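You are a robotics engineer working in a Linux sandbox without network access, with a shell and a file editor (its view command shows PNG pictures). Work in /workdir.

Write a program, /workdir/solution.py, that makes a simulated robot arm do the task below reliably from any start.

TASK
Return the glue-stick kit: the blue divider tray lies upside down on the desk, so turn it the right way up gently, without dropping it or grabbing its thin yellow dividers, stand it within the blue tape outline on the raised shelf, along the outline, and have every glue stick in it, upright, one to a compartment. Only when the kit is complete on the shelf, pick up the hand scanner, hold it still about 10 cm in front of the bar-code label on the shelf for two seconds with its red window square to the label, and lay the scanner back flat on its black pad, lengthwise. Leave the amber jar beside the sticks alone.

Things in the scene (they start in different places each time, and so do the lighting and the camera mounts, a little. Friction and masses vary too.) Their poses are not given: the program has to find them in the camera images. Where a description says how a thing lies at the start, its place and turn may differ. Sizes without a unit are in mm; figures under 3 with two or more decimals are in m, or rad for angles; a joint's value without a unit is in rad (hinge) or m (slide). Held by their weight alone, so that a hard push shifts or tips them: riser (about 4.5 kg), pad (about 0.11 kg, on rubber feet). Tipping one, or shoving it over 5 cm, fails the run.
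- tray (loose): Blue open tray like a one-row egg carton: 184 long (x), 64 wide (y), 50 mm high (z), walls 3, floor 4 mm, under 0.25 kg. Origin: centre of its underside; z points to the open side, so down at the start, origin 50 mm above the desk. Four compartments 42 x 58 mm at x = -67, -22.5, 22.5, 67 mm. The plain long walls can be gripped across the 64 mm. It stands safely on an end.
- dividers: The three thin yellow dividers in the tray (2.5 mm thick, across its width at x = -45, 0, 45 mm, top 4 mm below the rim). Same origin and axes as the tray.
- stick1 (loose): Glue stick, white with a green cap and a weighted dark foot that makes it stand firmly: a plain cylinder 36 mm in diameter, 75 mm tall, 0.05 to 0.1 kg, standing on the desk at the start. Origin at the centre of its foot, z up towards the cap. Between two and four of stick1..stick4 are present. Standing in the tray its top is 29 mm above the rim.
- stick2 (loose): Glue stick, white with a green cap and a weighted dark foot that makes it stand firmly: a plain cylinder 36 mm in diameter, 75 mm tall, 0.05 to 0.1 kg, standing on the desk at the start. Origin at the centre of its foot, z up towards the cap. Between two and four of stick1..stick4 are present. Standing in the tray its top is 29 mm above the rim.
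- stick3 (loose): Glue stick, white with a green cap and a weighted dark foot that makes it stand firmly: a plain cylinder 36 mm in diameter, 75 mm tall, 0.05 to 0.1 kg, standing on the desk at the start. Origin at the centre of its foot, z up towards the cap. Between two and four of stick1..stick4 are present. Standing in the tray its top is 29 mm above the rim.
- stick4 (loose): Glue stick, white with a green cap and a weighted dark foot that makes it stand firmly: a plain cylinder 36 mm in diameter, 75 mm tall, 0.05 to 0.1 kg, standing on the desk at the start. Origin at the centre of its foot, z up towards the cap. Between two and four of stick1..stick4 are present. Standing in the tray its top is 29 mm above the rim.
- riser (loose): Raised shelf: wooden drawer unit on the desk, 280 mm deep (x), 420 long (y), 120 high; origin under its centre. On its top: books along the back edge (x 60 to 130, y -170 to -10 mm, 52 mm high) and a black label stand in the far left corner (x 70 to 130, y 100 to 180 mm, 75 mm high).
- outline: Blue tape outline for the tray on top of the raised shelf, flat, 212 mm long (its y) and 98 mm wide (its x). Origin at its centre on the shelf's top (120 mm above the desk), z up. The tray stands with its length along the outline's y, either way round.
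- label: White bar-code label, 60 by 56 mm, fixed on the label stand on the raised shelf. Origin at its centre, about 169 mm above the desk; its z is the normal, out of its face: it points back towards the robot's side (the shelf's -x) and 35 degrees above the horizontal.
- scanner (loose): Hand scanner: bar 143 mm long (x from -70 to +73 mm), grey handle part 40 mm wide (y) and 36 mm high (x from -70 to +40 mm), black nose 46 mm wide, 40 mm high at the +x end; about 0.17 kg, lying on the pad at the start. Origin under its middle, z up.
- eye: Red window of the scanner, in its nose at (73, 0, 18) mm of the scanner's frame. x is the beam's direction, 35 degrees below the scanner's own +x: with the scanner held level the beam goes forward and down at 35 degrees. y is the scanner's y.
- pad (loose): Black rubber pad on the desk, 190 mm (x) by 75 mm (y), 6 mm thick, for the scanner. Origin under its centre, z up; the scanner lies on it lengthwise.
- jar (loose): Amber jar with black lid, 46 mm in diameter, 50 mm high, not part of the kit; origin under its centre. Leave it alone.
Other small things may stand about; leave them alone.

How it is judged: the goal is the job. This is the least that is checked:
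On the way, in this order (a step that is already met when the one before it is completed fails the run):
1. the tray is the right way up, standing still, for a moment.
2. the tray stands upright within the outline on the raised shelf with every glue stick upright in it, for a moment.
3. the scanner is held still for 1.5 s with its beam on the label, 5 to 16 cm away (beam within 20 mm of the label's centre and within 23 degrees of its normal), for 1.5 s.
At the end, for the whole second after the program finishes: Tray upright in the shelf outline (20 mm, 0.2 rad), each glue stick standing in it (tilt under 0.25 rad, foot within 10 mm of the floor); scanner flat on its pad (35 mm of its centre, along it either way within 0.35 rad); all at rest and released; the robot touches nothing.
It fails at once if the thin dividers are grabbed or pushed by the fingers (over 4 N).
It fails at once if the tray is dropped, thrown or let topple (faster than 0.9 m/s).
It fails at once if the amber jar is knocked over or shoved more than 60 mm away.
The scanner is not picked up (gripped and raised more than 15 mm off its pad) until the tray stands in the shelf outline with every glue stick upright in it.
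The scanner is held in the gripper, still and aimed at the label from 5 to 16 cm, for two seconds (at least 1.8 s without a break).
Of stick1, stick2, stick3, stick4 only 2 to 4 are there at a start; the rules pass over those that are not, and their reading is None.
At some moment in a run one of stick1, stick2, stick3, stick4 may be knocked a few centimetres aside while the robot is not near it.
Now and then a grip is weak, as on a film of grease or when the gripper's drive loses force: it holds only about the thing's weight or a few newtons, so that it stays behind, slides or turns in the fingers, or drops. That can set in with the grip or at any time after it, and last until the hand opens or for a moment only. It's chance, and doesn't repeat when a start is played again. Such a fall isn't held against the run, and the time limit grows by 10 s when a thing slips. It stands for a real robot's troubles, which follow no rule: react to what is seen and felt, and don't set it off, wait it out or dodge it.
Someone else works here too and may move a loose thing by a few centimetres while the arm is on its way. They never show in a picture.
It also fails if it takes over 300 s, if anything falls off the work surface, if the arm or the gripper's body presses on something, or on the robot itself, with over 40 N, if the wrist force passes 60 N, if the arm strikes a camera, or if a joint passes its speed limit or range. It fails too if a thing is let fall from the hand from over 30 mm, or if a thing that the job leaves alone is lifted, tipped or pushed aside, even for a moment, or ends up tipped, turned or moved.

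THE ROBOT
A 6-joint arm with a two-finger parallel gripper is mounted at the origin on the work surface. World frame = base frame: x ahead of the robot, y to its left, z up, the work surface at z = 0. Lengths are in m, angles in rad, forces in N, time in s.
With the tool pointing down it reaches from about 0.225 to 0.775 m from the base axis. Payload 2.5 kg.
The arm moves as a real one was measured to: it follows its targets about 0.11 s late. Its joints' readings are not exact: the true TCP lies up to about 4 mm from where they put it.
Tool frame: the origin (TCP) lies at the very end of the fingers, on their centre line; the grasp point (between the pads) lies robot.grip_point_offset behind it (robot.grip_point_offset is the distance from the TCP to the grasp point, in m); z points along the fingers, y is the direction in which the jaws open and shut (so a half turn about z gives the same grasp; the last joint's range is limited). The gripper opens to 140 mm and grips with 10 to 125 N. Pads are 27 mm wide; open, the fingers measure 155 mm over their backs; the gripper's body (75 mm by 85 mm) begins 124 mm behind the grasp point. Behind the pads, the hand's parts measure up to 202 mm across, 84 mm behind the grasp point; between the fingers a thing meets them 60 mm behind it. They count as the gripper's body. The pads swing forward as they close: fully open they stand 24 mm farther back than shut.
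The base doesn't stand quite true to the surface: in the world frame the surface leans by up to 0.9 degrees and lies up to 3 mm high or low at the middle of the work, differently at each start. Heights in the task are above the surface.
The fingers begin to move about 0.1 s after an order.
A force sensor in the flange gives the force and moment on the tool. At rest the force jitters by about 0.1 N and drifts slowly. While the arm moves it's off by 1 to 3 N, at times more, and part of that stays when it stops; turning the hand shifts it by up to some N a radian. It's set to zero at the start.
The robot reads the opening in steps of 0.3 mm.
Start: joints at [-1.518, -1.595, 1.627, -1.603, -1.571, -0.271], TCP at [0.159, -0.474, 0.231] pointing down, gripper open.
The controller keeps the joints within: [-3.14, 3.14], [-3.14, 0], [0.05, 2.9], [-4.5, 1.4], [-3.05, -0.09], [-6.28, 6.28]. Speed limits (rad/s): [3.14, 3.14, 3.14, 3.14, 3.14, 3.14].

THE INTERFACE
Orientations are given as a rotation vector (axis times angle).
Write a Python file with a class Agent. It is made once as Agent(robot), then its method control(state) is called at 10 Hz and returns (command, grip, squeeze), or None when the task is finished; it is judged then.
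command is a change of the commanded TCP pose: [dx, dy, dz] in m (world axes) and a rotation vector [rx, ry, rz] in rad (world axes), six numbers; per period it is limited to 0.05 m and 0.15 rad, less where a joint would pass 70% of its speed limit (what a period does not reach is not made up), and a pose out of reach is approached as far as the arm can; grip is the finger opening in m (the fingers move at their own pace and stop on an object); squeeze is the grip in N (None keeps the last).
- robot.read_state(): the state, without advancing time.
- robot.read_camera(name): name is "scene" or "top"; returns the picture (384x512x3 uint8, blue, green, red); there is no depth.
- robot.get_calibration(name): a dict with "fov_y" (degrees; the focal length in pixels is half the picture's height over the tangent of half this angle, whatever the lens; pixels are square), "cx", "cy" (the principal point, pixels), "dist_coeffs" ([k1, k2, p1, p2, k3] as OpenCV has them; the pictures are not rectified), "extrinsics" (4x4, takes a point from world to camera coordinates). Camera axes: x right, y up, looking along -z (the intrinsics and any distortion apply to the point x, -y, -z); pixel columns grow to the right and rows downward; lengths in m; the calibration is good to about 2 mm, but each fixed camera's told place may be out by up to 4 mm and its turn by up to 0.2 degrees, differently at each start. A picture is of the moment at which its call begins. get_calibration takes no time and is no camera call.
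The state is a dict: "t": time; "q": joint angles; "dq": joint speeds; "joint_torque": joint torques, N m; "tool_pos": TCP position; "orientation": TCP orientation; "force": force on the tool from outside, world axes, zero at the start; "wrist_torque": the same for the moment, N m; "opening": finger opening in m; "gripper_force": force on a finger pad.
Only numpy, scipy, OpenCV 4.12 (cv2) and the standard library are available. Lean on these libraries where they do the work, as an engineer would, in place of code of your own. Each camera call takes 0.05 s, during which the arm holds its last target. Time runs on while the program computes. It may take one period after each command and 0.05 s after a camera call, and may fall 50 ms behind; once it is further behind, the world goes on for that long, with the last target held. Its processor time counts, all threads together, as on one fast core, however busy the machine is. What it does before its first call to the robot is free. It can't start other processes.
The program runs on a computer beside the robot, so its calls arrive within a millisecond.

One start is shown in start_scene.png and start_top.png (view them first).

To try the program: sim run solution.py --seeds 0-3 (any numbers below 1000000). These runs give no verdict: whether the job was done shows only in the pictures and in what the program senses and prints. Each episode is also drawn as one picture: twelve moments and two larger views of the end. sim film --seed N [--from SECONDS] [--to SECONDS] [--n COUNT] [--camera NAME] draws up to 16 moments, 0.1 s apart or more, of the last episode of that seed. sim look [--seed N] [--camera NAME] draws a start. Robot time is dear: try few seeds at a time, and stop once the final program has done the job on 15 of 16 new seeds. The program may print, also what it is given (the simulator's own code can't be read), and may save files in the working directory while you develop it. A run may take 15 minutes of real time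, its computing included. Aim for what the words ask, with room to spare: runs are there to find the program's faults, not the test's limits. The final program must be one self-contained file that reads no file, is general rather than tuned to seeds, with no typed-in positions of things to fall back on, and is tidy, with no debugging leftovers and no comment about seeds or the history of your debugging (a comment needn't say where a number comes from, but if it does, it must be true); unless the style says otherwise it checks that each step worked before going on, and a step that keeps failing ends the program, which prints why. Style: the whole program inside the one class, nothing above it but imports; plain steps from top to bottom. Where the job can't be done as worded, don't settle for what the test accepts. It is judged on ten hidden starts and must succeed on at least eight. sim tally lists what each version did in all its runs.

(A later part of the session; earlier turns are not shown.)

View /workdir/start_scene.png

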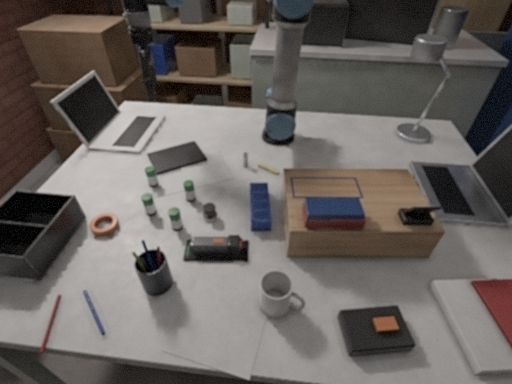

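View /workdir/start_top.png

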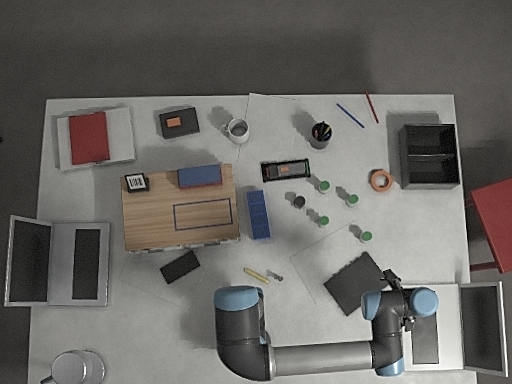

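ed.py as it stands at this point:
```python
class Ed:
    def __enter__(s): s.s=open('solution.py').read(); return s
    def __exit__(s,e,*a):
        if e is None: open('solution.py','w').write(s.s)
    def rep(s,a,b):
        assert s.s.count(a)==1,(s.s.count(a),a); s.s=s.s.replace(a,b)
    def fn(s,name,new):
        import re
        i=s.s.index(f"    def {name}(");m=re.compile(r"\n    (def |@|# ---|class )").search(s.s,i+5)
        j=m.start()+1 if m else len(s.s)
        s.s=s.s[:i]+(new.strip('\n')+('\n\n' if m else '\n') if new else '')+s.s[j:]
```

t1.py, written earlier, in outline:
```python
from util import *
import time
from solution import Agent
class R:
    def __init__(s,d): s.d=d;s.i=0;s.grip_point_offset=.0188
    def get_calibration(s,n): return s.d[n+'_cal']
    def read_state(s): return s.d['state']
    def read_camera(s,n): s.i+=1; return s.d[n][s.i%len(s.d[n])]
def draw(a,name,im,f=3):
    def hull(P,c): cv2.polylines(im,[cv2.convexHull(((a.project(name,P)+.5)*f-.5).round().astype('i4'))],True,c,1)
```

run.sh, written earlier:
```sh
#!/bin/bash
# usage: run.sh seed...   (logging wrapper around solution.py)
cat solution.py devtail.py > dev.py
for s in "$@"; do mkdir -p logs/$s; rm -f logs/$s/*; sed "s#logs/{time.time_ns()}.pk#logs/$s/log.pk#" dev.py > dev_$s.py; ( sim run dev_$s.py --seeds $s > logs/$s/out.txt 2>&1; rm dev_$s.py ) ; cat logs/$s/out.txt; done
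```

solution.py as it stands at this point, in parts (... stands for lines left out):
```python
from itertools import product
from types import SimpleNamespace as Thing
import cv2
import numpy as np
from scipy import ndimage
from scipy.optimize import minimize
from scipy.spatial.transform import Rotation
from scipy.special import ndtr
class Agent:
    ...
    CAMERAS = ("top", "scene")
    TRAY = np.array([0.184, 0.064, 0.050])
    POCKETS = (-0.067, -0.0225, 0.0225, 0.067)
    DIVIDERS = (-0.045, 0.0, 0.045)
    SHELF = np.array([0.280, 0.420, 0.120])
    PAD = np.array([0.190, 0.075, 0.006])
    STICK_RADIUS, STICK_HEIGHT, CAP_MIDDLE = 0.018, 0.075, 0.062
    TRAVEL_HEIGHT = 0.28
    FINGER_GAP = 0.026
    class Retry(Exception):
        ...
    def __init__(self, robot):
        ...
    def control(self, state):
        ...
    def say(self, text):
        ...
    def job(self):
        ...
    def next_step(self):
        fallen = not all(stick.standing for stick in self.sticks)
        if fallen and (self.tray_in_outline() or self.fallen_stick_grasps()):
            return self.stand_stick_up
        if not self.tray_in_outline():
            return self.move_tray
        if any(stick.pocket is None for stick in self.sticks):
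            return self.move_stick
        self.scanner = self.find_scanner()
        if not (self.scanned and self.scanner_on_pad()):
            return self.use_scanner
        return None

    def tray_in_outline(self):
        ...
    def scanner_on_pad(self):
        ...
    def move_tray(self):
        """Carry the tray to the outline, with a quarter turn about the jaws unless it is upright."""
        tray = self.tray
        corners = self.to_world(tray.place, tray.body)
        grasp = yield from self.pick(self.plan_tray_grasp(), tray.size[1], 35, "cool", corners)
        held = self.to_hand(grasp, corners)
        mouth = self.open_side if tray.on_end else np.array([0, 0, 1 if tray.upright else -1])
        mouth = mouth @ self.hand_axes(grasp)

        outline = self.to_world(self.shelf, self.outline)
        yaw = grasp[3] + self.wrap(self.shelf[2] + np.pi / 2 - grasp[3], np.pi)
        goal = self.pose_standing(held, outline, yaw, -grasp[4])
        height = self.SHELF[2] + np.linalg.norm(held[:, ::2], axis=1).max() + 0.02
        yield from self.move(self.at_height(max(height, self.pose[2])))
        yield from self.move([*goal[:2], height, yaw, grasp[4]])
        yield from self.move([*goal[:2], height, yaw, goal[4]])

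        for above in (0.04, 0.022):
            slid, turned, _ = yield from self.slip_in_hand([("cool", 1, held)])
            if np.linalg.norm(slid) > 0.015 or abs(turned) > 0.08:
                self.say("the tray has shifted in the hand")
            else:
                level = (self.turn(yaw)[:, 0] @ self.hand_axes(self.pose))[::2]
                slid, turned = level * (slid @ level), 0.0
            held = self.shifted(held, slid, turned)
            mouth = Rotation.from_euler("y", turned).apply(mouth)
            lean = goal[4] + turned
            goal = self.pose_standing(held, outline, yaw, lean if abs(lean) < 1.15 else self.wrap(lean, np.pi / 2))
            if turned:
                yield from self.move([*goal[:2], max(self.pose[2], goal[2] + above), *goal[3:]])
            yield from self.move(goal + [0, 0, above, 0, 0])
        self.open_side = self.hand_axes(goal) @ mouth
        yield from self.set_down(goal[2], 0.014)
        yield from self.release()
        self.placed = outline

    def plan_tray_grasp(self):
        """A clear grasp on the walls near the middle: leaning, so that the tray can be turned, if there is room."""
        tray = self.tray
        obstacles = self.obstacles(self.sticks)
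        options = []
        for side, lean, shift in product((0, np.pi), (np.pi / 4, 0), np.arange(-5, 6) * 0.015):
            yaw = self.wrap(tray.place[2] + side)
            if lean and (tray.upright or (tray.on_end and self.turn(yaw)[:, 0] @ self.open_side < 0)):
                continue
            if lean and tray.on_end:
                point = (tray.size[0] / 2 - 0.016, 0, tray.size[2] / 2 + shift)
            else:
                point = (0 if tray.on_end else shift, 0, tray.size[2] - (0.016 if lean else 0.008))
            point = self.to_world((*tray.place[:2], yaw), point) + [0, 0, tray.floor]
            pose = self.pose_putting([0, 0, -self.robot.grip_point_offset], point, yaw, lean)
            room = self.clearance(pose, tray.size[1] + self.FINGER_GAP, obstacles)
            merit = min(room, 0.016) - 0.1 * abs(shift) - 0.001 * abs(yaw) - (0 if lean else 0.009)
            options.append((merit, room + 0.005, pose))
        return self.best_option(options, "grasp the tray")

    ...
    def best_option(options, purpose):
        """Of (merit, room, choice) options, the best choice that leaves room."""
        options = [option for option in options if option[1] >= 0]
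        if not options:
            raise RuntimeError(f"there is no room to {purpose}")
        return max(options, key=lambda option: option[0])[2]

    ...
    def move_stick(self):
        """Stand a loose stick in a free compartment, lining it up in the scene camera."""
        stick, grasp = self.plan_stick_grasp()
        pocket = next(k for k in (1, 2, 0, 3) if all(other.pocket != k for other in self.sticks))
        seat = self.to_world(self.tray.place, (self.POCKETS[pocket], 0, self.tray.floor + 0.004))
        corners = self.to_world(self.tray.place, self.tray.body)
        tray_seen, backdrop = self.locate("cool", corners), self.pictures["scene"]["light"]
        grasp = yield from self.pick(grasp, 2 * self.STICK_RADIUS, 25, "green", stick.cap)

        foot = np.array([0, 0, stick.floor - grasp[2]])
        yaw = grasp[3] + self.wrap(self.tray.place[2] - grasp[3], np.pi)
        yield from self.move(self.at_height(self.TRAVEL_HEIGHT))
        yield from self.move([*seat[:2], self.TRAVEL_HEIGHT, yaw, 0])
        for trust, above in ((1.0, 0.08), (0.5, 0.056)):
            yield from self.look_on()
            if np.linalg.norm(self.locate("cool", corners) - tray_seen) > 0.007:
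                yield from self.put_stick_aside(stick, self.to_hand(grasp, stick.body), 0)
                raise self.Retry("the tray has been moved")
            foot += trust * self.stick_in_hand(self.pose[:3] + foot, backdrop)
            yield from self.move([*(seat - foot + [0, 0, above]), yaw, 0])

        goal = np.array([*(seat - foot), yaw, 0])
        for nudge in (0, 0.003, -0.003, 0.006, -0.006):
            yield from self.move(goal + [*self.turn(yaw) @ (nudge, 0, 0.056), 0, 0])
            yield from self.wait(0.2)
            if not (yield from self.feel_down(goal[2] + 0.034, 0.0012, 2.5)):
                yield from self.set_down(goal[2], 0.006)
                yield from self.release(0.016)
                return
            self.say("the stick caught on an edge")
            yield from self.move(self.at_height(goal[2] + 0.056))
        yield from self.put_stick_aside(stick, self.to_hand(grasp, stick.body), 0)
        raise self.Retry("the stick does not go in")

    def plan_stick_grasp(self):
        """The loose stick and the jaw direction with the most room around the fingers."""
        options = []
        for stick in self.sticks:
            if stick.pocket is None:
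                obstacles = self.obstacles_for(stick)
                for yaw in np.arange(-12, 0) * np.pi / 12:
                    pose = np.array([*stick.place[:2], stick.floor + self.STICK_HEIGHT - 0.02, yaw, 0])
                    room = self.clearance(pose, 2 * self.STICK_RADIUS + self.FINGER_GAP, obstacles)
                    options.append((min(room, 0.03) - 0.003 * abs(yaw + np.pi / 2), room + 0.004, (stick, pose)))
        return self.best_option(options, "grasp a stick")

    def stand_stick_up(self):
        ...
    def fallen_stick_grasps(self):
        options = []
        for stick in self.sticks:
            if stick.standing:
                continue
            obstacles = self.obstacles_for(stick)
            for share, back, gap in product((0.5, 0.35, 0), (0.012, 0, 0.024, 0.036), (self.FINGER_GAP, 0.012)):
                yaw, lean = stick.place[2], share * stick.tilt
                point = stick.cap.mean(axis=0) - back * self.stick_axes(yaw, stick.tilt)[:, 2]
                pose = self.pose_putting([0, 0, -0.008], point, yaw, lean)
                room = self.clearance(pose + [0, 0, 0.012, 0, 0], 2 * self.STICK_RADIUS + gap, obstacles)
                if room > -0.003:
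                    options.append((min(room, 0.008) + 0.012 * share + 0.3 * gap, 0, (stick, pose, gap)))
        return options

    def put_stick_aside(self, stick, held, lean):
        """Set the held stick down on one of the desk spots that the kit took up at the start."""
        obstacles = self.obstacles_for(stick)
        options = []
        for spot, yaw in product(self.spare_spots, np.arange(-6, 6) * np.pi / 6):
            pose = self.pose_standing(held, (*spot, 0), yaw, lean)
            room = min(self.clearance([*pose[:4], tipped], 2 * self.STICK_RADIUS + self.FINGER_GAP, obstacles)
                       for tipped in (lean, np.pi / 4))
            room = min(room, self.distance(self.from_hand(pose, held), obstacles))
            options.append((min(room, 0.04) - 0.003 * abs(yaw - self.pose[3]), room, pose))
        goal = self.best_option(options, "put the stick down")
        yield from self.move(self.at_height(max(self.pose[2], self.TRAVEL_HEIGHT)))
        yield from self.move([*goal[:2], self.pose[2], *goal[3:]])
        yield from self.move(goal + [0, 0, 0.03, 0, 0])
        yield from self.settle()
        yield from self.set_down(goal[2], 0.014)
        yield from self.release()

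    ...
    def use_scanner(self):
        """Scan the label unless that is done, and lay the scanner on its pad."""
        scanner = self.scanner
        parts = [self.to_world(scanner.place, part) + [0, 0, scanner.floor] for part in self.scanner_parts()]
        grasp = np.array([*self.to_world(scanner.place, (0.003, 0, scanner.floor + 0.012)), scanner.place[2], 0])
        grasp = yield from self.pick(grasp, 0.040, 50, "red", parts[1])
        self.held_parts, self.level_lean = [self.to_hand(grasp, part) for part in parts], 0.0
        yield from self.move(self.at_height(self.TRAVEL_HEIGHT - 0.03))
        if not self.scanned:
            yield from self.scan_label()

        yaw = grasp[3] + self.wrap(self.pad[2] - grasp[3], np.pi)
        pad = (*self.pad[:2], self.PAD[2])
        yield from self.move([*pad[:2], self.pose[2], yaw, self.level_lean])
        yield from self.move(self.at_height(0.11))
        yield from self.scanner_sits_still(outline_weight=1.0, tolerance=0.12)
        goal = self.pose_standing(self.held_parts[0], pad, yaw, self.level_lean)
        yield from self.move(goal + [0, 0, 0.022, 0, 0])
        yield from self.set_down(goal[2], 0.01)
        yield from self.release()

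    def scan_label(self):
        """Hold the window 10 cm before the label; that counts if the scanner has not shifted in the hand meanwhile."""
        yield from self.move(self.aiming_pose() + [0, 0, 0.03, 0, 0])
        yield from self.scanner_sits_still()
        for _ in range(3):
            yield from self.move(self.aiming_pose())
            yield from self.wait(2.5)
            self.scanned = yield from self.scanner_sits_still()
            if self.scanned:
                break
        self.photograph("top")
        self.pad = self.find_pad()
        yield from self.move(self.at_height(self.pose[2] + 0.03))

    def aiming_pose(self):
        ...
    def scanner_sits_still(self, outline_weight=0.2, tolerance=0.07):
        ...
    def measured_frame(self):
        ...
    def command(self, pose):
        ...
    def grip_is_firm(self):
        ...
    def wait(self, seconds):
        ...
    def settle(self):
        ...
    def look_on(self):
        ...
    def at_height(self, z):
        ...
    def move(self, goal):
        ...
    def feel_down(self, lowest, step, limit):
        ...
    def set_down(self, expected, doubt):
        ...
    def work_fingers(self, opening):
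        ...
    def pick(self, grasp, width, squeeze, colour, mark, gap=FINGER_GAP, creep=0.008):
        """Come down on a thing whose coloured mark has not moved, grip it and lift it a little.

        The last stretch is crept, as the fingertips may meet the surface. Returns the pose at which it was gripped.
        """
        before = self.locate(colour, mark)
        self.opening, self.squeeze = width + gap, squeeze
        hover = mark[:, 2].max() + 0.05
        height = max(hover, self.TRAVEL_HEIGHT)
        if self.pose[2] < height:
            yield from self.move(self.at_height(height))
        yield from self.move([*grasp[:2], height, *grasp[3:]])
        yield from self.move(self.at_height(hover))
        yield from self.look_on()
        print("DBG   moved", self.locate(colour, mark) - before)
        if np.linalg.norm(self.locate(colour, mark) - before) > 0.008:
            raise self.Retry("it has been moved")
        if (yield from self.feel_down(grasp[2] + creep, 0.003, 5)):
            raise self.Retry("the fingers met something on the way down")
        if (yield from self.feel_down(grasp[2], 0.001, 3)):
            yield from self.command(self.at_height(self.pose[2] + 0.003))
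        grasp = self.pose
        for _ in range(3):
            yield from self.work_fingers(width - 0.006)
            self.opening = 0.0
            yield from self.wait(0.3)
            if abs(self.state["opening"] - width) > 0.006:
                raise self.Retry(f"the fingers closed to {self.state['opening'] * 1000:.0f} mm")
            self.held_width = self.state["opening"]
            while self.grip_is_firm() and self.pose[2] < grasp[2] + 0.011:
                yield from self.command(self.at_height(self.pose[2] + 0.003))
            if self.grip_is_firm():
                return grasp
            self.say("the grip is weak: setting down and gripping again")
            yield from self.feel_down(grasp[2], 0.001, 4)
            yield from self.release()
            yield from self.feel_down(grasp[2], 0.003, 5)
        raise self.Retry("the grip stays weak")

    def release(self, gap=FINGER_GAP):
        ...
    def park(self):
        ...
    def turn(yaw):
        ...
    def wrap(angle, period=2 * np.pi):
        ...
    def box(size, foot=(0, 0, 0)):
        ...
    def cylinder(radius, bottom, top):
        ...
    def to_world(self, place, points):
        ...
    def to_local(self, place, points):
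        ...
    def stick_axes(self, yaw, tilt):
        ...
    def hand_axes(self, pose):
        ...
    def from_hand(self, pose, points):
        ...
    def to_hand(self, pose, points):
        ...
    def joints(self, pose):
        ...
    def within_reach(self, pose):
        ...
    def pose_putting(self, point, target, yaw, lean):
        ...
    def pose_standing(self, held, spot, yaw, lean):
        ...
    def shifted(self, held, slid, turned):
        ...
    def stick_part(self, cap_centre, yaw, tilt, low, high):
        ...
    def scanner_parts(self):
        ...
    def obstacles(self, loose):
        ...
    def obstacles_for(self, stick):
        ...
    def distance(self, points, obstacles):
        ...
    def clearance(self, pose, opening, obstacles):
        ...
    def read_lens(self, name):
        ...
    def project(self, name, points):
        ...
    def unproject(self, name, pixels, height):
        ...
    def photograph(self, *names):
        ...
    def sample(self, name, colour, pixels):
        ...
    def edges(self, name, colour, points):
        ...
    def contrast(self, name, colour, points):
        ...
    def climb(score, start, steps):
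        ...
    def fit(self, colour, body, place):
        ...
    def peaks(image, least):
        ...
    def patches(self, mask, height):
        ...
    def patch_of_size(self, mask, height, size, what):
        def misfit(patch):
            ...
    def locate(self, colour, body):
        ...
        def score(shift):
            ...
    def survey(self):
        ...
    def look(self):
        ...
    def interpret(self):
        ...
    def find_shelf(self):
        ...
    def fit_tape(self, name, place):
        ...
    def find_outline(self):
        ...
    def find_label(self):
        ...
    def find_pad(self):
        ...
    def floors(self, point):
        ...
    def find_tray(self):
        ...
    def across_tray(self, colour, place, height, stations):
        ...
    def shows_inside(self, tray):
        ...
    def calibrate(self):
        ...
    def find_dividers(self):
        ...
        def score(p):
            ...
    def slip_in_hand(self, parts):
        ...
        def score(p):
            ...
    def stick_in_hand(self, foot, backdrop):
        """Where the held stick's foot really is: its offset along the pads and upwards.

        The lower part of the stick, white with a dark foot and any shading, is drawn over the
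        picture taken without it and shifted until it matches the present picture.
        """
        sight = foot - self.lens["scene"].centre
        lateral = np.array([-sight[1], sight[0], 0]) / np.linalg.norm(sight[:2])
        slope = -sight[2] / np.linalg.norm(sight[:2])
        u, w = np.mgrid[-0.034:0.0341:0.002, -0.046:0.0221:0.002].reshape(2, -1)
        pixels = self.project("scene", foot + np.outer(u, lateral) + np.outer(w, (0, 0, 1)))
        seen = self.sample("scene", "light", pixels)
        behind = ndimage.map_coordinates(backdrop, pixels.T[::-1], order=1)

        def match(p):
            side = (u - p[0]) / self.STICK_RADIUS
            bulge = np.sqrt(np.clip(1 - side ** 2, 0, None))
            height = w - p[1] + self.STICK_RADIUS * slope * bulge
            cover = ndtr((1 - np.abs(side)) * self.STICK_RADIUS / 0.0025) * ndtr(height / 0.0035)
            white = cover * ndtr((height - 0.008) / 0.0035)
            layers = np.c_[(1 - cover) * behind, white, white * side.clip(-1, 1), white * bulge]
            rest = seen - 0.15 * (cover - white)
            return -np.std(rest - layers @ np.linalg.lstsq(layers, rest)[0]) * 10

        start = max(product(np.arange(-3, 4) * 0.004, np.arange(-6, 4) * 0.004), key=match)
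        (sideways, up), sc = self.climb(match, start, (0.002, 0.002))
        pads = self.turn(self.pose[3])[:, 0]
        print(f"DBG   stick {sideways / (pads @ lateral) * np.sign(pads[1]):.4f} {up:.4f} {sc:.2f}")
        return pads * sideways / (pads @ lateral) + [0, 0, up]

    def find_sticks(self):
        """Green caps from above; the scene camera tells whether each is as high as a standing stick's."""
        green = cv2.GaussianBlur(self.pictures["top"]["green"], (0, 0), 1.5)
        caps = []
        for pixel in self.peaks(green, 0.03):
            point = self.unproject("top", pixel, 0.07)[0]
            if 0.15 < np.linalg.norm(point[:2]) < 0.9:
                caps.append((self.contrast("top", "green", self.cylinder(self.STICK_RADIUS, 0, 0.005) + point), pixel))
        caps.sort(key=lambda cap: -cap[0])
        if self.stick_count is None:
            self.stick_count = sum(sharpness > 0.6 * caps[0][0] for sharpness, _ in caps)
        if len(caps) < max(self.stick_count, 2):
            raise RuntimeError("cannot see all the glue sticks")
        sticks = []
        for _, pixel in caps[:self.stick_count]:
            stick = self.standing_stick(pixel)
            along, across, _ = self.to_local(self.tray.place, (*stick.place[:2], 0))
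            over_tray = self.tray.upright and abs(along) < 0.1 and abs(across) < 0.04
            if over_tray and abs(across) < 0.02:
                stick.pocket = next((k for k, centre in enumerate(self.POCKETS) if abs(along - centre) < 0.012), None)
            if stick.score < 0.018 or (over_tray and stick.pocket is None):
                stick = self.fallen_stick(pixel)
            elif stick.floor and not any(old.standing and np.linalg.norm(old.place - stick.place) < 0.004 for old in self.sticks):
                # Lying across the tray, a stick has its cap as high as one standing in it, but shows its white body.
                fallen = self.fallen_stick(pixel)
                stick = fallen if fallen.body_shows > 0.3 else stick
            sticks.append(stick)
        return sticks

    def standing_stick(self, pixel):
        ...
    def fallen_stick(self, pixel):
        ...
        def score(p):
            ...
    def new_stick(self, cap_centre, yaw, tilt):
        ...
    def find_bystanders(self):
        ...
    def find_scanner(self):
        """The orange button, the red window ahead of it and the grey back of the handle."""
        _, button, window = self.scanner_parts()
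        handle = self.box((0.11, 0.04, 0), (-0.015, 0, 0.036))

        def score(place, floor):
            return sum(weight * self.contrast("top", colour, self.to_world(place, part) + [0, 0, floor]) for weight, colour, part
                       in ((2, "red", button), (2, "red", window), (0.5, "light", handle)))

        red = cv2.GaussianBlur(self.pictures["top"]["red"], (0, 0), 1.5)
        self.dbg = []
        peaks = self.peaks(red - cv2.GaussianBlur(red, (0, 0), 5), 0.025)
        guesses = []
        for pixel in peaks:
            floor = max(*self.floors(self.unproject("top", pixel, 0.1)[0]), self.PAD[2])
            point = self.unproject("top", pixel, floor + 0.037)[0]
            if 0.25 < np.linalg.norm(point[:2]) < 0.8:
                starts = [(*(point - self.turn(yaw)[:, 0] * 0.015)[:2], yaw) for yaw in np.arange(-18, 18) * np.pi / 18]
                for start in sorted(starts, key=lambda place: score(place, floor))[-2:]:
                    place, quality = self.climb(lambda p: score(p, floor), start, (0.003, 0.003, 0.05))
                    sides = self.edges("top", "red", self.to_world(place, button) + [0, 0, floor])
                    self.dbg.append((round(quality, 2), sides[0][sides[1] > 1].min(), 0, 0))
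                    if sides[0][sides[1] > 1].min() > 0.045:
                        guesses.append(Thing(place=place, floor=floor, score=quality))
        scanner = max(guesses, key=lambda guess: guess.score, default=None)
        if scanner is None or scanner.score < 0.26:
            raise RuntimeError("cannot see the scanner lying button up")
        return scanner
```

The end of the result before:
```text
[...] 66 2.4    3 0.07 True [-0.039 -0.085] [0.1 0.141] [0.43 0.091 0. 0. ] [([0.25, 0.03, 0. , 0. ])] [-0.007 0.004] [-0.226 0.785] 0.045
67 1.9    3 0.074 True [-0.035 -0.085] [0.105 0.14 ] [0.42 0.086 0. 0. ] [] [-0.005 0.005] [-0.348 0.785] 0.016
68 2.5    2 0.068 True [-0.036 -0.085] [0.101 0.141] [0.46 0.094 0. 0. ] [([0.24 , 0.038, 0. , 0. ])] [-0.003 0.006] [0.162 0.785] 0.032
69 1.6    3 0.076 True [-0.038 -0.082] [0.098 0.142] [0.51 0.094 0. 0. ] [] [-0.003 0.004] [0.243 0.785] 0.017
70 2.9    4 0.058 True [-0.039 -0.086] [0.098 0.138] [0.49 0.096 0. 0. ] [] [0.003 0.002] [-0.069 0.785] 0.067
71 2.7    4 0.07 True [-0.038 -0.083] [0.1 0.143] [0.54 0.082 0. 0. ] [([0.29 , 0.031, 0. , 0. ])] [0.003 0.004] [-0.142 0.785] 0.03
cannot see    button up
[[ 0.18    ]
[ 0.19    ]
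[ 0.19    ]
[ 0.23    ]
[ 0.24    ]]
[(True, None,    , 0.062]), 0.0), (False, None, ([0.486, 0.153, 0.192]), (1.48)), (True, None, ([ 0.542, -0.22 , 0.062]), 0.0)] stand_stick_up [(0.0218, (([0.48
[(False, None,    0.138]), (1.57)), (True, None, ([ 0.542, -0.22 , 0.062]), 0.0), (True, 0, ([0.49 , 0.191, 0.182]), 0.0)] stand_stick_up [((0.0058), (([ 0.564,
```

```bash
cd /workdir; python3 - <<'E'
from ed import Ed
with Ed() as e:
    e.rep("                    self.dbg.append((round(quality, 2), sides[0][sides[1] > 1].min(), 0, 0))\n","")
    e.rep("        self.dbg = []\n","")
    e.rep('''                    sides = self.edges("top", "red", self.to_world(place, button) + [0, 0, floor])
                    if sides[0][sides[1] > 1].min() > 0.045:''','''                    steps, _ = self.edges("top", "red", self.to_world(place, button) + [0, 0, floor])
                    if steps.min() > 0.05:''')
    e.rep('''            if stick.score < 0.018 or (over_tray and stick.pocket is None):
                stick = self.fallen_stick(pixel)
            elif stick.floor and not any(old.standing and np.linalg.norm(old.place - stick.place) < 0.004 for old in self.sticks):
                # Lying across the tray, a stick has its cap as high as one standing in it, but shows its white body.
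                fallen = self.fallen_stick(pixel)
                stick = fallen if fallen.body_shows > 0.3 else stick
''','''            known = any(old.standing and np.linalg.norm(old.place - stick.place) < 0.004 for old in self.sticks)
            if not known and (over_tray or stick.score < 0.03):
                fallen = self.fallen_stick(pixel)
                # Across the tray a stick has its cap as high as one standing in it, but it shows its white body.
                astray = over_tray and (stick.pocket is None or fallen.body_shows > 0.3)
                if astray or (stick.score < 0.03 and abs(fallen.cap[:, 2].mean() - stick.cap[:, 2].mean()) > 0.02):
                    stick = fallen
''')
E
python3 - <<'E'
from t1 import *
print(sum(all(s.standing for s in a.sticks) for d in load() for a in [Agent(R(d))] if not a.survey()))
E
echo '{"move_stick":[2.6]}' > drops/3; ./run.sh 3 121 200 201 | sed 's/np.float64//g' | grep -v "look"
```

```text
72
seed 3: ran (199.09 s, 14.64 s of it while the program computed)
  peaks (forces smoothed over 0.04 s; joint_speed as a share of its limit): {'wrist_N': 13.21, 'joint_speed': 0.53}; upsets: ['tray was moved 25 mm at 4.6 s', 'stick4 knocked at 36.8 s']
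  printed:
      0.0 s  move_tray
    DBG   moved [-0.01507734  0.02246491]
      6.6 s  it has been moved
      9.8 s  move_tray
    DBG   moved [-0.005  0.002]
    DBG   in hand [0.004 0.007 0.01 ] 0.11
    DBG   in hand [-0.002  0.001  0.003] 0.1
    DBG   touch True -0.0017
    DBG   top error [0. 0. 0.]
     32.6 s  move_tray
    DBG   moved [-0. -0.]
    DBG   in hand [0.004 0.008 0.027] 0.08
    DBG   in hand [ 0.001 -0.002 -0.031] 0.07
    DBG   touch True -0.0
    DBG   top error [-0.004 -0.    -0.   ]
    DBG   scene error 0.0014 -0.0034 1.51
     56.7 s  move_stick
    DBG   moved [-0. -0.]
      TEST DROP 67.9 [0.476 0.109 0.28 ]
       FORCE 68.1 0.0 z=0.280
     68.5 s  it slipped out of the hand
     71.8 s  stand_stick_up
    DBG   moved [ 0.    -0.001]
    DBG   touch False -0.014
     96.8 s  move_stick
    DBG   moved [0. 0.]
    104.3 s  the grip is weak: setting down and gripping again
    DBG   stick -0.0002 -0.0034 -0.61
    DBG   stick 0.0007 -0.0018 -0.48
    DBG   touch True -0.0009
    119.4 s  move_stick
    DBG   moved [0. 0.]
    DBG   stick -0.0002 -0.0022 -0.59
       FORCE 131.9 7.3 z=0.261
    DBG   stick -0.0005 -0.0040 -0.73
       FORCE 132.2 54.7 z=0.258
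    DBG   touch True 0.0008
    140.9 s  move_stick
    DBG   moved [-0.001 -0.001]
    DBG   stick -0.0027 -0.0050 -0.51
    DBG   stick 0.0004 -0.0009 -0.49
    DBG   touch True -0.0013
    163.2 s  use_scanner
    DBG   moved [-0.  0.]
    DBG   in hand [-0.     0.004  0.037] 0.23
    DBG   in hand [-0.     0.     0.049] 0.22
    DBG   in hand [ 0.002 -0.008 -0.021] 0.46
    DBG   touch True 0.0043
    195.3 s  done: 3 sticks in the tray, label scanned, scanner on its pad
seed 3 drawn, picture: /workdir/pics/film_83_3.png
1 run
seed 121: ran (13.59 s, 2.34 s of it while the program computed)
  peaks (forces smoothed over 0.04 s; joint_speed as a share of its limit): {'wrist_N': 1.04, 'joint_speed': 0.26}; upsets: ['tray was moved 15 mm at 5.9 s']
  printed:
      0.0 s  move_tray
    DBG   moved [0.01063746 0.01198755]
      6.9 s  it has been moved
     11.4 s  move_tray
     11.4 s  stopping: there is no room to grasp the tray
seed 121 drawn, picture: /workdir/pics/film_84_121.png
1 run
seed 200: ran (132.77 s, 9.03 s of it while the program computed)
  peaks (forces smoothed over 0.04 s; joint_speed as a share of its limit): {'wrist_N': 12.88, 'joint_speed': 0.53}
  printed:
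      0.0 s  move_tray
    DBG   moved [-0.00364873 -0.00044141]
     10.3 s  the grip is weak: setting down and gripping again
    DBG   in hand [-0.00067505 -0.00307383  0.01830415] 0.09
    DBG   in hand [-3.69356426e-05  5.54026561e-05  1.24280352e-02] 0.09
    DBG   touch True -0.0
    DBG   top error [0.00385553 0.00024879 0.        ]
     27.0 s  move_tray
    DBG   moved [-0. -0.]
    DBG   in hand [ 0.003 -0.004 -0.009] 0.09
    DBG   in hand [ 0.004 -0.004 -0.04 ] 0.08
    DBG   touch True -0.0023
    DBG   top error [-0.005 -0.    -0.   ]
    DBG   scene error 0.0022 0.0013 1.55
     53.6 s  move_stick
    DBG   moved [-0. -0.]
    DBG   stick -0.0014 0.0014 -0.86
    DBG   stick -0.0006 -0.0012 -0.85
    DBG   touch True -0.0006
     76.0 s  move_stick
    DBG   moved [-0. -0.]
    DBG   stick 0.0012 0.0007 -1.10
    DBG   stick -0.0047 -0.0010 -1.06
    DBG   touch True -0.0013
     98.0 s  use_scanner
    DBG   moved [0.001 0.001]
    DBG   in hand [-0.002 -0.    -0.032] 0.2
    DBG   in hand [-0.001  0.001  0.004] 0.2
    DBG   in hand [ 0.002 -0.007 -0.015] 0.41
    DBG   touch True 0.0069
    129.4 s  done: 2 sticks in the tray, label scanned, scanner on its pad
seed 200 drawn, picture: /workdir/pics/film_85_200.png
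1 run
seed 201: ran (153.83 s, 11.53 s of it while the program computed)
  peaks (forces smoothed over 0.04 s; joint_speed as a share of its limit): {'wrist_N': 9.83, 'joint_speed': 0.53}; upsets: ['stick3 knocked at 11.5 s']
  printed:
      0.0 s  move_tray
    DBG   moved [2.47189164e-04 2.04420090e-06]
    DBG   in hand [ 0.00406022  0.00561459 -0.0004365 ] 0.14
    DBG   in hand [-0.00044859  0.00120777  0.0031943 ] 0.15
    DBG   touch True 0.0016
    DBG   top error [-5.89694125e-04 -1.24672179e-05 -0.00000000e+00]
     25.3 s  move_tray
    DBG   moved [-0.  0.]
    DBG   in hand [0.003 0.004 0.007] 0.14
    DBG   in hand [-0.     0.001  0.005] 0.13
    DBG   touch True 0.0025
    DBG   top error [-0.004 -0.    -0.   ]
    DBG   scene error 0.0027 -0.0023 1.65
     51.2 s  move_stick
    DBG   moved [-0.  0.]
    DBG   stick -0.0030 -0.0064 -0.35
    DBG   stick 0.0005 -0.0003 -0.41
    DBG   touch True -0.0001
     73.3 s  move_stick
    DBG   moved [0. 0.]
    DBG   stick -0.0028 -0.0051 -0.53
    DBG   stick -0.0005 -0.0009 -0.60
    DBG   touch True -0.0001
     95.2 s  move_stick
    DBG   moved [0. 0.]
    DBG   stick -0.0009 -0.0056 -0.29
    DBG   stick -0.0003 -0.0003 -0.37
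    DBG   touch True -0.0005
    117.4 s  use_scanner
    DBG   moved [ 0. -0.]
    DBG   in hand [0.004 0.    0.054] 0.23
    DBG   in hand [ 0.004 -0.001  0.038] 0.23
    DBG   in hand [ 0.     0.    -0.006] 0.38
    DBG   touch True 0.0013
    150.0 s  done: 3 sticks in the tray, label scanned, scanner on its pad
seed 201 drawn, picture: /workdir/pics/film_86_201.png
1 run
```

```bash
cd /workdir; cat > t10.py <<'E'
from t1 import *
import io,contextlib
o=[]
L,P=log(200)
for i,p in enumerate(P):
    if p['who']=='look_on:move_stick':
        b=[q for q in P[:i] if q['who'].startswith('look:')][-1]
        o+=[crop(p,'scene',p['pose'][:3]-[0,0,.05],(22,20),10),crop(b,'scene',p['pose'][:3]-[0,0,.05],(22,20),10)]
grid(o,4)
for dz in (0,.002,-.002):
  r=[]
  for s in (0,9,10,3,200,201):
    L,P=log(s)
    for p in P:
        if 'scene' in p and p['pose'][1]>.33 and .037<p['state']['opening']<.045:
            a=at(p);g=np.array([.003,0,.012,0,0]);B=list(a.scanner_parts());B[2]=B[2]+[0,0,dz];parts=[a.to_hand(g,b) for b in B]
            a.look_on=lambda:iter(())
            with contextlib.redirect_stdout(io.StringIO()):
                try: next(a.slip_in_hand(zip(("dark","red","red"),(.2,1,1),parts)))
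                except StopIteration as e: r.append(e.value[1])
  print(dz,np.array(r))
E
python3 t10.py; sim tally | tail -5
```

View /tmp/a.png

```text
0 [ 0.006  0.038  0.025  0.023  0.037 -0.008 -0.032  0.004  0.054  0.027]
0.002 [-0.039 -0.068 -0.126 -0.125 -0.035 -0.038 -0.049 -0.032  0.008 -0.012]
-0.002 [0.058 0.067 0.047 0.048 0.066 0.08  0.015 0.024 0.08  0.061]
version 14, dev_121.py: 1 runs, on seeds 121; peak wrist force 1 N, highest fall 0 mm, largest shift of a thing to be left alone 0 mm
version 15, dev_200.py: 1 runs, on seeds 200; peak wrist force 13 N, highest fall 0 mm, largest shift of a thing to be left alone 0 mm
version 16, dev_201.py: 1 runs, on seeds 201; peak wrist force 10 N, highest fall 0 mm, largest shift of a thing to be left alone 0 mm
version 17, dev_3.py: 1 runs, on seeds 3; peak wrist force 13 N, highest fall 39 mm, largest shift of a thing to be left alone 0 mm
The program as it stands hasn't run.
```

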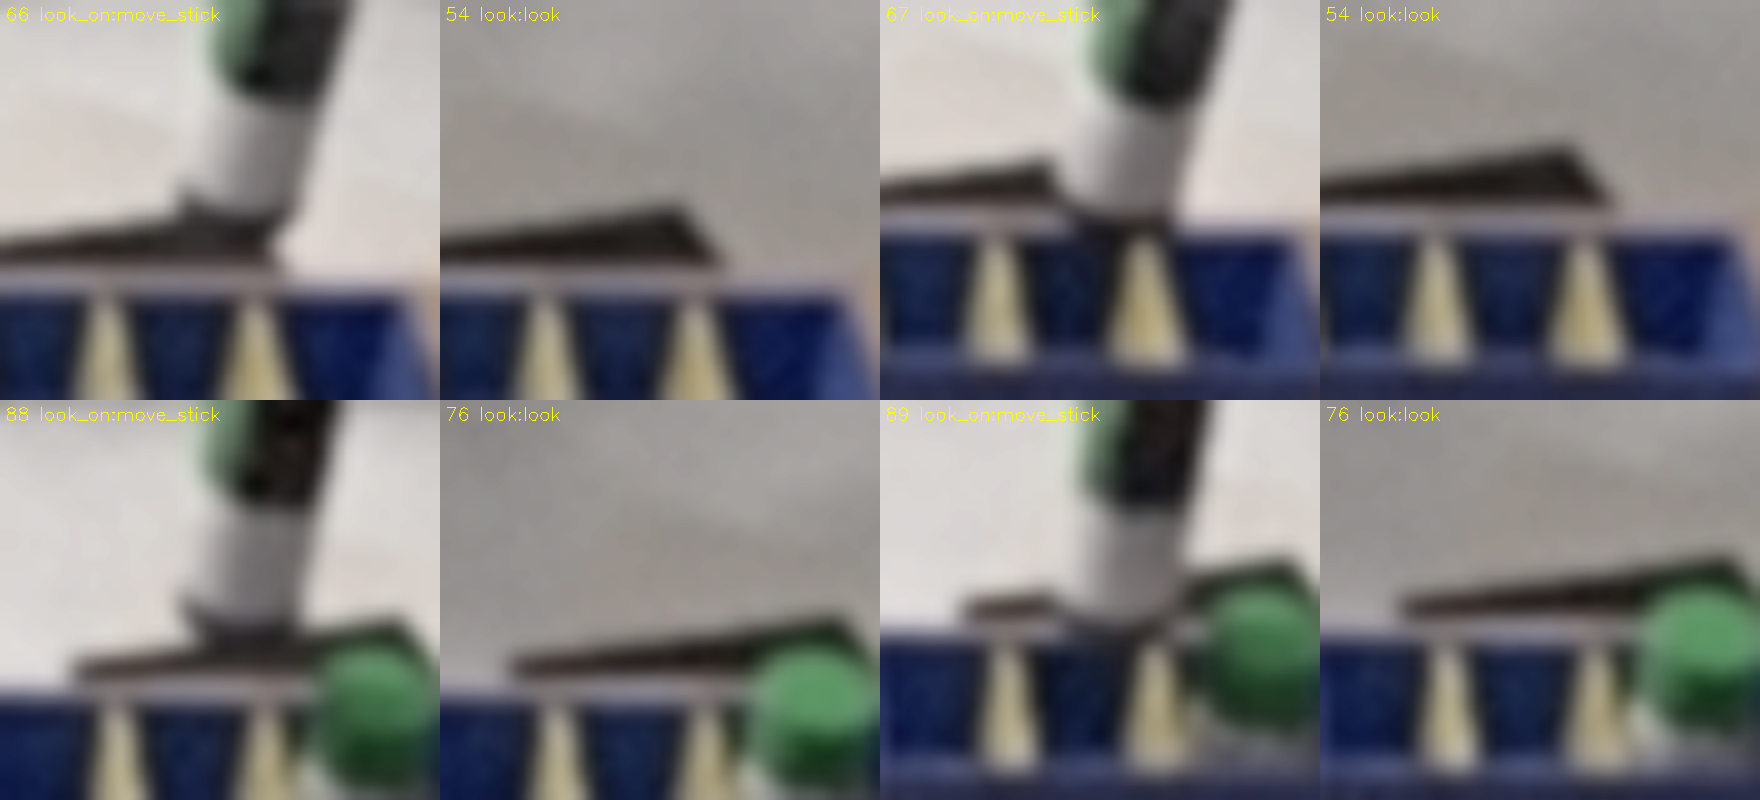

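```bash
cd /workdir; python3 - <<'E'
from ed import Ed
with Ed() as e:
    e.rep('''tray_seen, backdrop = self.locate("cool", corners), self.pictures["scene"]["light"]''','''tray_seen = self.locate("cool", corners)''')
    e.rep('''        yield from self.move([*seat[:2], self.TRAVEL_HEIGHT, yaw, 0])
        for trust''','''        yield from self.move([seat[0], seat[1] - 0.075, self.TRAVEL_HEIGHT, yaw, 0])
        yield from self.look_on()
        backdrop = self.pictures["scene"]["light"]
        yield from self.move([*seat[:2], self.TRAVEL_HEIGHT, yaw, 0])
        for trust''')
    e.rep("picture taken without it and shifted","picture taken just before it arrived and shifted")
    e.rep('''        yield from self.set_down(goal[2], 0.014)
        yield from self.release()

    # ---''','''        yield from self.set_down(goal[2] - 0.005, 0.02)
        yield from self.release()

    # ---''')
    e.fn('scanner_sits_still','''
    def scanner_sits_still(self, outline_weight=0.2, slack=0.0):
        """Note how the scanner sits in the hand, and tell whether that is as before."""
        slid, turned, score = yield from self.slip_in_hand(zip(("dark", "red", "red"), (outline_weight, 1, 1), self.held_parts))
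        if score < 0.09 or abs(self.level_lean + turned) > 1.0:
            self.say("cannot make out the scanner in the hand")
            return False
        if abs(turned) > 0.11:
            self.say("the scanner has turned in the hand")
        else:
            # So small a turn is within the noise, but the window's place is sure.
            window = self.held_parts[2].mean(axis=0)
            slid, turned = (self.shifted(window, slid, turned) - window)[::2], 0.0
        if turned or np.linalg.norm(slid) > slack:
            self.held_parts = [self.shifted(part, slid, turned) for part in self.held_parts]
            self.level_lean += turned
        return not turned and np.linalg.norm(slid) < 0.006
''')
    e.rep("outline_weight=1.0, tolerance=0.12","outline_weight=1.0, slack=0.016")
    e.rep("yield from self.set_down(goal[2], 0.01)","yield from self.set_down(goal[2], 0.012)")
    e.rep('''        if not self.tray_in_outline():
            return self.move_tray
''','''        if not self.tray_in_outline():
            return self.move_tray if self.tray_grasps() else self.nudge_tray
''')
    e.rep("self.pick(self.plan_tray_grasp(), tray.size[1]",'self.pick(self.best_option(self.tray_grasps(), "grasp the tray"), tray.size[1]')
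    e.rep('''    def plan_tray_grasp(self):
        """A clear grasp on''','''    def tray_grasps(self):
        """Clear grasps on''')
    e.rep('''            options.append((merit, room + 0.005, pose))
        return self.best_option(options, "grasp the tray")
''','''            if room > 0.003:
                options.append((merit, pose))
        return options

    def nudge_tray(self):
        """The open hand does not fit beside the tray: push it by one end with shut fingers, veering off the shelf."""
        tray = self.tray
        obstacles = self.obstacles(self.sticks)
        edge = np.array(list(product(np.linspace(-0.5, 0.5, 9), (-0.5, 0.5), [0.5]))) * tray.size + [0, 0, tray.floor]
        options = []
        for side, veer in product((0, np.pi), (0.025, 0.012, 0)):
            place = (*tray.place[:2], tray.place[2] + side)
            away = np.sign(self.to_local(self.shelf, (*place[:2], 0))[1]) * self.turn(self.shelf[2])[:, 1]
            push = self.turn(place[2]) @ (-0.05, 0, 0) + veer * away
            start = np.array([*self.to_world(place, (tray.size[0] / 2 + 0.02, 0, tray.floor + 0.027)),
                              self.wrap(place[2] + np.pi / 2, np.pi), 0])
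            pushed = self.to_world(place, edge) + push
            room = min(self.clearance(start, 0, obstacles), self.distance(pushed, obstacles) - 0.008)
            if room > 0 and np.linalg.norm(pushed[:, :2], axis=1).min() > 0.3 and not tray.on_end:
                options.append((veer - 0.1 * push[0], (start, push + self.turn(place[2]) @ (-0.012, 0, 0))))
        start, push = self.best_option(options, "grasp or push the tray")
        yield from self.approach(start, 0.002, "cool", self.to_world(tray.place, tray.body), 0)
        for share in np.linspace(0, 1, 25):
            yield from self.command(start + [*(push * share), 0, 0])
        yield from self.move(start + [*(push * 0.9), 0, 0])
''')
    e.rep('''        """Of (merit, room, choice) options, the best choice that leaves room."""
        options = [option for option in options if option[1] >= 0]
''','''        """The choice with the highest merit, of (merit, choice) pairs."""
''')
    e.rep("key=lambda option: option[0])[2]","key=lambda option: option[0])[1]")
    e.rep("                    options.append((min(room, 0.03) - 0.003 * abs(yaw + np.pi / 2), room + 0.004, (stick, pose)))","                    if room > -0.004:\n                        options.append((min(room, 0.03) - 0.003 * abs(yaw + np.pi / 2), (stick, pose)))")
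    e.rep("0.3 * gap, 0, (stick","0.3 * gap, (stick")
    e.rep("            options.append((min(room, 0.04) - 0.003 * abs(yaw - self.pose[3]), room, pose))","            if room > 0:\n                options.append((min(room, 0.04) - 0.003 * abs(yaw - self.pose[3]), pose))")
    i=e.s.index("    def pick(");j=e.s.index("        grasp = self.pose\n")
    e.s=e.s[:i]+'''    def approach(self, goal, opening, colour, mark, creep):
        """Come down at a thing if its coloured mark has not moved, creeping where the fingertips may meet the surface."""
        before = self.locate(colour, mark)
        self.opening = opening
        hover = mark[:, 2].max() + 0.05
        height = max(hover, self.TRAVEL_HEIGHT)
        if self.pose[2] < height:
            yield from self.move(self.at_height(height))
        yield from self.move([*goal[:2], height, *goal[3:]])
        yield from self.move(self.at_height(hover))
        yield from self.look_on()
        print("DBG   moved", self.locate(colour, mark) - before)
        if np.linalg.norm(self.locate(colour, mark) - before) > 0.008:
            raise self.Retry("it has been moved")
        if (yield from self.feel_down(goal[2] + creep, 0.003, 5)):
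            raise self.Retry("the fingers met something on the way down")
        if (yield from self.feel_down(goal[2], 0.001, 3)):
            yield from self.command(self.at_height(self.pose[2] + 0.003))

    def pick(self, grasp, width, squeeze, colour, mark, gap=FINGER_GAP, creep=0.008):
        """Grip a thing and lift it a little. Returns the pose at which it was gripped."""
        self.squeeze = squeeze
        yield from self.approach(grasp, width + gap, colour, mark, creep)
'''+e.s[j:]
E
rm drops/*; ./run.sh 121 202 203 204 | sed 's/np.float64//g' | grep -v "look"
```

```text
seed 121: ran (181.59 s, 11.64 s of it while the program computed)
  peaks (forces smoothed over 0.04 s; joint_speed as a share of its limit): {'wrist_N': 11.06, 'joint_speed': 0.53}; upsets: ['tray was moved 15 mm at 6.5 s', 'stick2 knocked at 62.5 s']
  printed:
      0.0 s  nudge_tray
    DBG   moved [0.01000016 0.01210887]
      7.4 s  it has been moved
     12.4 s  nudge_tray
    DBG   moved [-0.  0.]
     28.5 s  move_tray
    DBG   moved [ 0. -0.]
    DBG   in hand [ 0.001  0.001 -0.009] 0.15
    DBG   in hand [ 0.001  0.    -0.011] 0.15
    DBG   touch True 0.0002
    DBG   top error [0.001 0.    0.   ]
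     51.4 s  move_tray
    DBG   moved [-0.  0.]
     62.8 s  the grip is weak: setting down and gripping again
    DBG   in hand [0.005 0.001 0.095] 0.11
     67.8 s  the tray has shifted in the hand
    DBG   in hand [ 0.    -0.    -0.019] 0.13
    DBG   touch True 0.0019
    DBG   top error [-0.004 -0.    -0.   ]
    DBG   scene error 0.0038 -0.0007 1.49
     77.2 s  move_stick
    DBG   moved [-0. -0.]
    DBG   stick -0.0008 -0.0018 -0.39
    DBG   stick 0.0004 -0.0015 -0.45
    DBG   touch True 0.0003
    100.2 s  move_stick
    DBG   moved [ 0. -0.]
    DBG   stick -0.0018 -0.0026 -0.50
    DBG   stick 0.0002 -0.0016 -0.59
    DBG   touch True -0.0
    122.8 s  move_stick
    DBG   moved [-0.  0.]
       FORCE 131.2 4.9 z=0.083
       FORCE 131.3 53.9 z=0.100
    DBG   stick -0.0005 -0.0096 -0.52
    DBG   stick -0.0006 0.0003 -0.42
    DBG   touch True -0.0001
    145.6 s  use_scanner
    DBG   moved [ 0. -0.]
    DBG   in hand [0.001 0.004 0.049] 0.25
    DBG   in hand [0.    0.004 0.063] 0.24
    DBG   in hand [ 0.001 -0.003 -0.036] 0.46
    DBG   touch True 0.0005
    178.1 s  done: 3 sticks in the tray, label scanned, scanner on its pad
seed 121 drawn, picture: /workdir/pics/film_87_121.png
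1 run
seed 202: ran (179.55 s, 11.4 s of it while the program computed)
  peaks (forces smoothed over 0.04 s; joint_speed as a share of its limit): {'wrist_N': 11.88, 'joint_speed': 0.53}; upsets: ['stick1 knocked at 36.0 s']
  printed:
      0.0 s  move_tray
    DBG   moved [-0.00411436 -0.00100126]
    DBG   in hand [-0.00157367  0.00764751  0.02196602] 0.11
    DBG   in hand [-0.00458846  0.00479411  0.01623979] 0.11
    DBG   touch True 0.004
    DBG   top error [-0.00421559 -0.00023172 -0.        ]
     24.8 s  move_tray
    DBG   moved [-0.  0.]
     37.6 s  the grip is weak: setting down and gripping again
    DBG   in hand [0.001 0.003 0.051] 0.08
    DBG   in hand [ 0.001 -0.001  0.018] 0.09
    DBG   touch True 0.0008
    DBG   top error [-0.005 -0.    -0.   ]
    DBG   scene error 0.0025 -0.0045 1.56
     52.5 s  move_stick
    DBG   moved [-0. -0.]
    DBG   stick -0.0008 -0.0024 -0.40
    DBG   stick 0.0002 -0.0018 -0.52
    DBG   touch True 0.0
     75.8 s  move_stick
    DBG   moved [-0.  0.]
    DBG   stick 0.0006 -0.0006 -0.52
    DBG   stick -0.0002 -0.0024 -0.70
    DBG   touch True -0.0001
     98.1 s  move_stick
    DBG   moved [-0. -0.]
    DBG   stick -0.0005 -0.0007 -0.39
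    DBG   stick -0.0003 -0.0016 -0.55
    DBG   touch True 0.0003
    120.8 s  move_stick
    DBG   moved [ 0. -0.]
    DBG   stick 0.0005 -0.0013 -0.45
    DBG   stick -0.0001 -0.0021 -0.55
    DBG   touch True 0.0
    143.1 s  use_scanner
    DBG   moved [0. 0.]
    DBG   in hand [-0.001  0.007  0.049] 0.24
    DBG   in hand [-0.001  0.004  0.04 ] 0.23
    DBG   in hand [ 0.007 -0.006 -0.046] 0.44
    DBG   touch True -0.0036
    176.1 s  done: 4 sticks in the tray, label scanned, scanner on its pad
seed 202 drawn, picture: /workdir/pics/film_88_202.png
1 run
seed 203: ran (162.99 s, 10.59 s of it while the program computed)
  peaks (forces smoothed over 0.04 s; joint_speed as a share of its limit): {'wrist_N': 11.54, 'joint_speed': 0.53}; upsets: ['tray was moved 23 mm at 5.2 s', 'stick4 knocked at 15.7 s']
  printed:
      0.0 s  move_tray
    DBG   moved [-0.01001859  0.01968418]
      6.2 s  it has been moved
     10.2 s  move_tray
    DBG   moved [-0.001 -0.   ]
    DBG   in hand [-0.001 -0.     0.011] 0.11
    DBG   in hand [-0.001  0.     0.013] 0.11
    DBG   touch True -0.0007
    DBG   top error [0.001 0.    0.   ]
     33.4 s  move_tray
    DBG   moved [-0.001 -0.001]
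    DBG   in hand [ 0.    -0.     0.003] 0.09
    DBG   in hand [ 0.002 -0.001 -0.002] 0.09
    DBG   touch True -0.0025
    DBG   top error [-0.004 -0.    -0.   ]
    DBG   scene error 0.0015 -0.0058 1.71
     58.1 s  move_stick
    DBG   moved [-0. -0.]
    DBG   stick 0.0004 0.0031 -0.41
    DBG   stick -0.0011 0.0002 -0.44
    DBG   touch True -0.0
     81.2 s  move_stick
    DBG   moved [-0. -0.]
     89.2 s  the grip is weak: setting down and gripping again
    DBG   stick 0.0004 0.0040 -0.62
    DBG   stick -0.0003 -0.0011 -0.45
    DBG   touch True 0.0007
    105.3 s  move_stick
    DBG   moved [-0.002 -0.001]
    DBG   stick -0.0005 0.0038 -0.45
    DBG   stick -0.0011 -0.0002 -0.41
    DBG   touch True 0.0
    128.7 s  use_scanner
    DBG   moved [0.001 0.001]
    DBG   in hand [ 0.002 -0.008 -0.031] 0.19
    DBG   in hand [ 0.004 -0.004 -0.002] 0.2
    DBG   in hand [-0.004  0.005 -0.04 ] 0.41
    DBG   touch True 0.0102
    159.7 s  done: 3 sticks in the tray, label scanned, scanner on its pad
seed 203 drawn, picture: /workdir/pics/film_89_203.png
1 run
seed 204: ran (130.99 s, 9.44 s of it while the program computed)
  peaks (forces smoothed over 0.04 s; joint_speed as a share of its limit): {'wrist_N': 10.96, 'joint_speed': 0.53}; upsets: ['stick2 knocked at 25.5 s']
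  printed:
      0.0 s  move_tray
    DBG   moved [-0.00204019  0.0008187 ]
    DBG   in hand [-0.00743123  0.00775081 -0.0124697 ] 0.17
    DBG   in hand [-0.0076974   0.00763647 -0.01304651] 0.17
    DBG   touch True 0.0106
    DBG   top error [-0.00762303  0.00069543 -0.        ]
     24.3 s  move_tray
    DBG   moved [-0.  0.]
    DBG   in hand [-0.001  0.002 -0.031] 0.15
    DBG   in hand [-0.003  0.    -0.006] 0.16
    DBG   touch True 0.0031
    DBG   top error [-0.003  0.    -0.   ]
    DBG   scene error -0.0021 -0.0002 1.36
     48.8 s  move_stick
    DBG   moved [-0.  0.]
    DBG   stick -0.0014 -0.0051 -0.43
    DBG   stick 0.0003 -0.0012 -0.57
    DBG   touch True -0.0015
     72.2 s  move_stick
    DBG   moved [0. 0.]
    DBG   stick 0.0011 -0.0036 -0.35
    DBG   stick 0.0005 -0.0016 -0.50
    DBG   touch True -0.0006
     95.7 s  use_scanner
    DBG   moved [0. 0.]
    DBG   in hand [0.003 0.005 0.045] 0.23
    DBG   in hand [0.001 0.002 0.046] 0.24
    DBG   in hand [-0.003 -0.    -0.069] 0.4
    DBG   touch True 0.0005
    127.7 s  done: 2 sticks in the tray, label scanned, scanner on its pad
seed 204 drawn, picture: /workdir/pics/film_90_204.png
1 run
```

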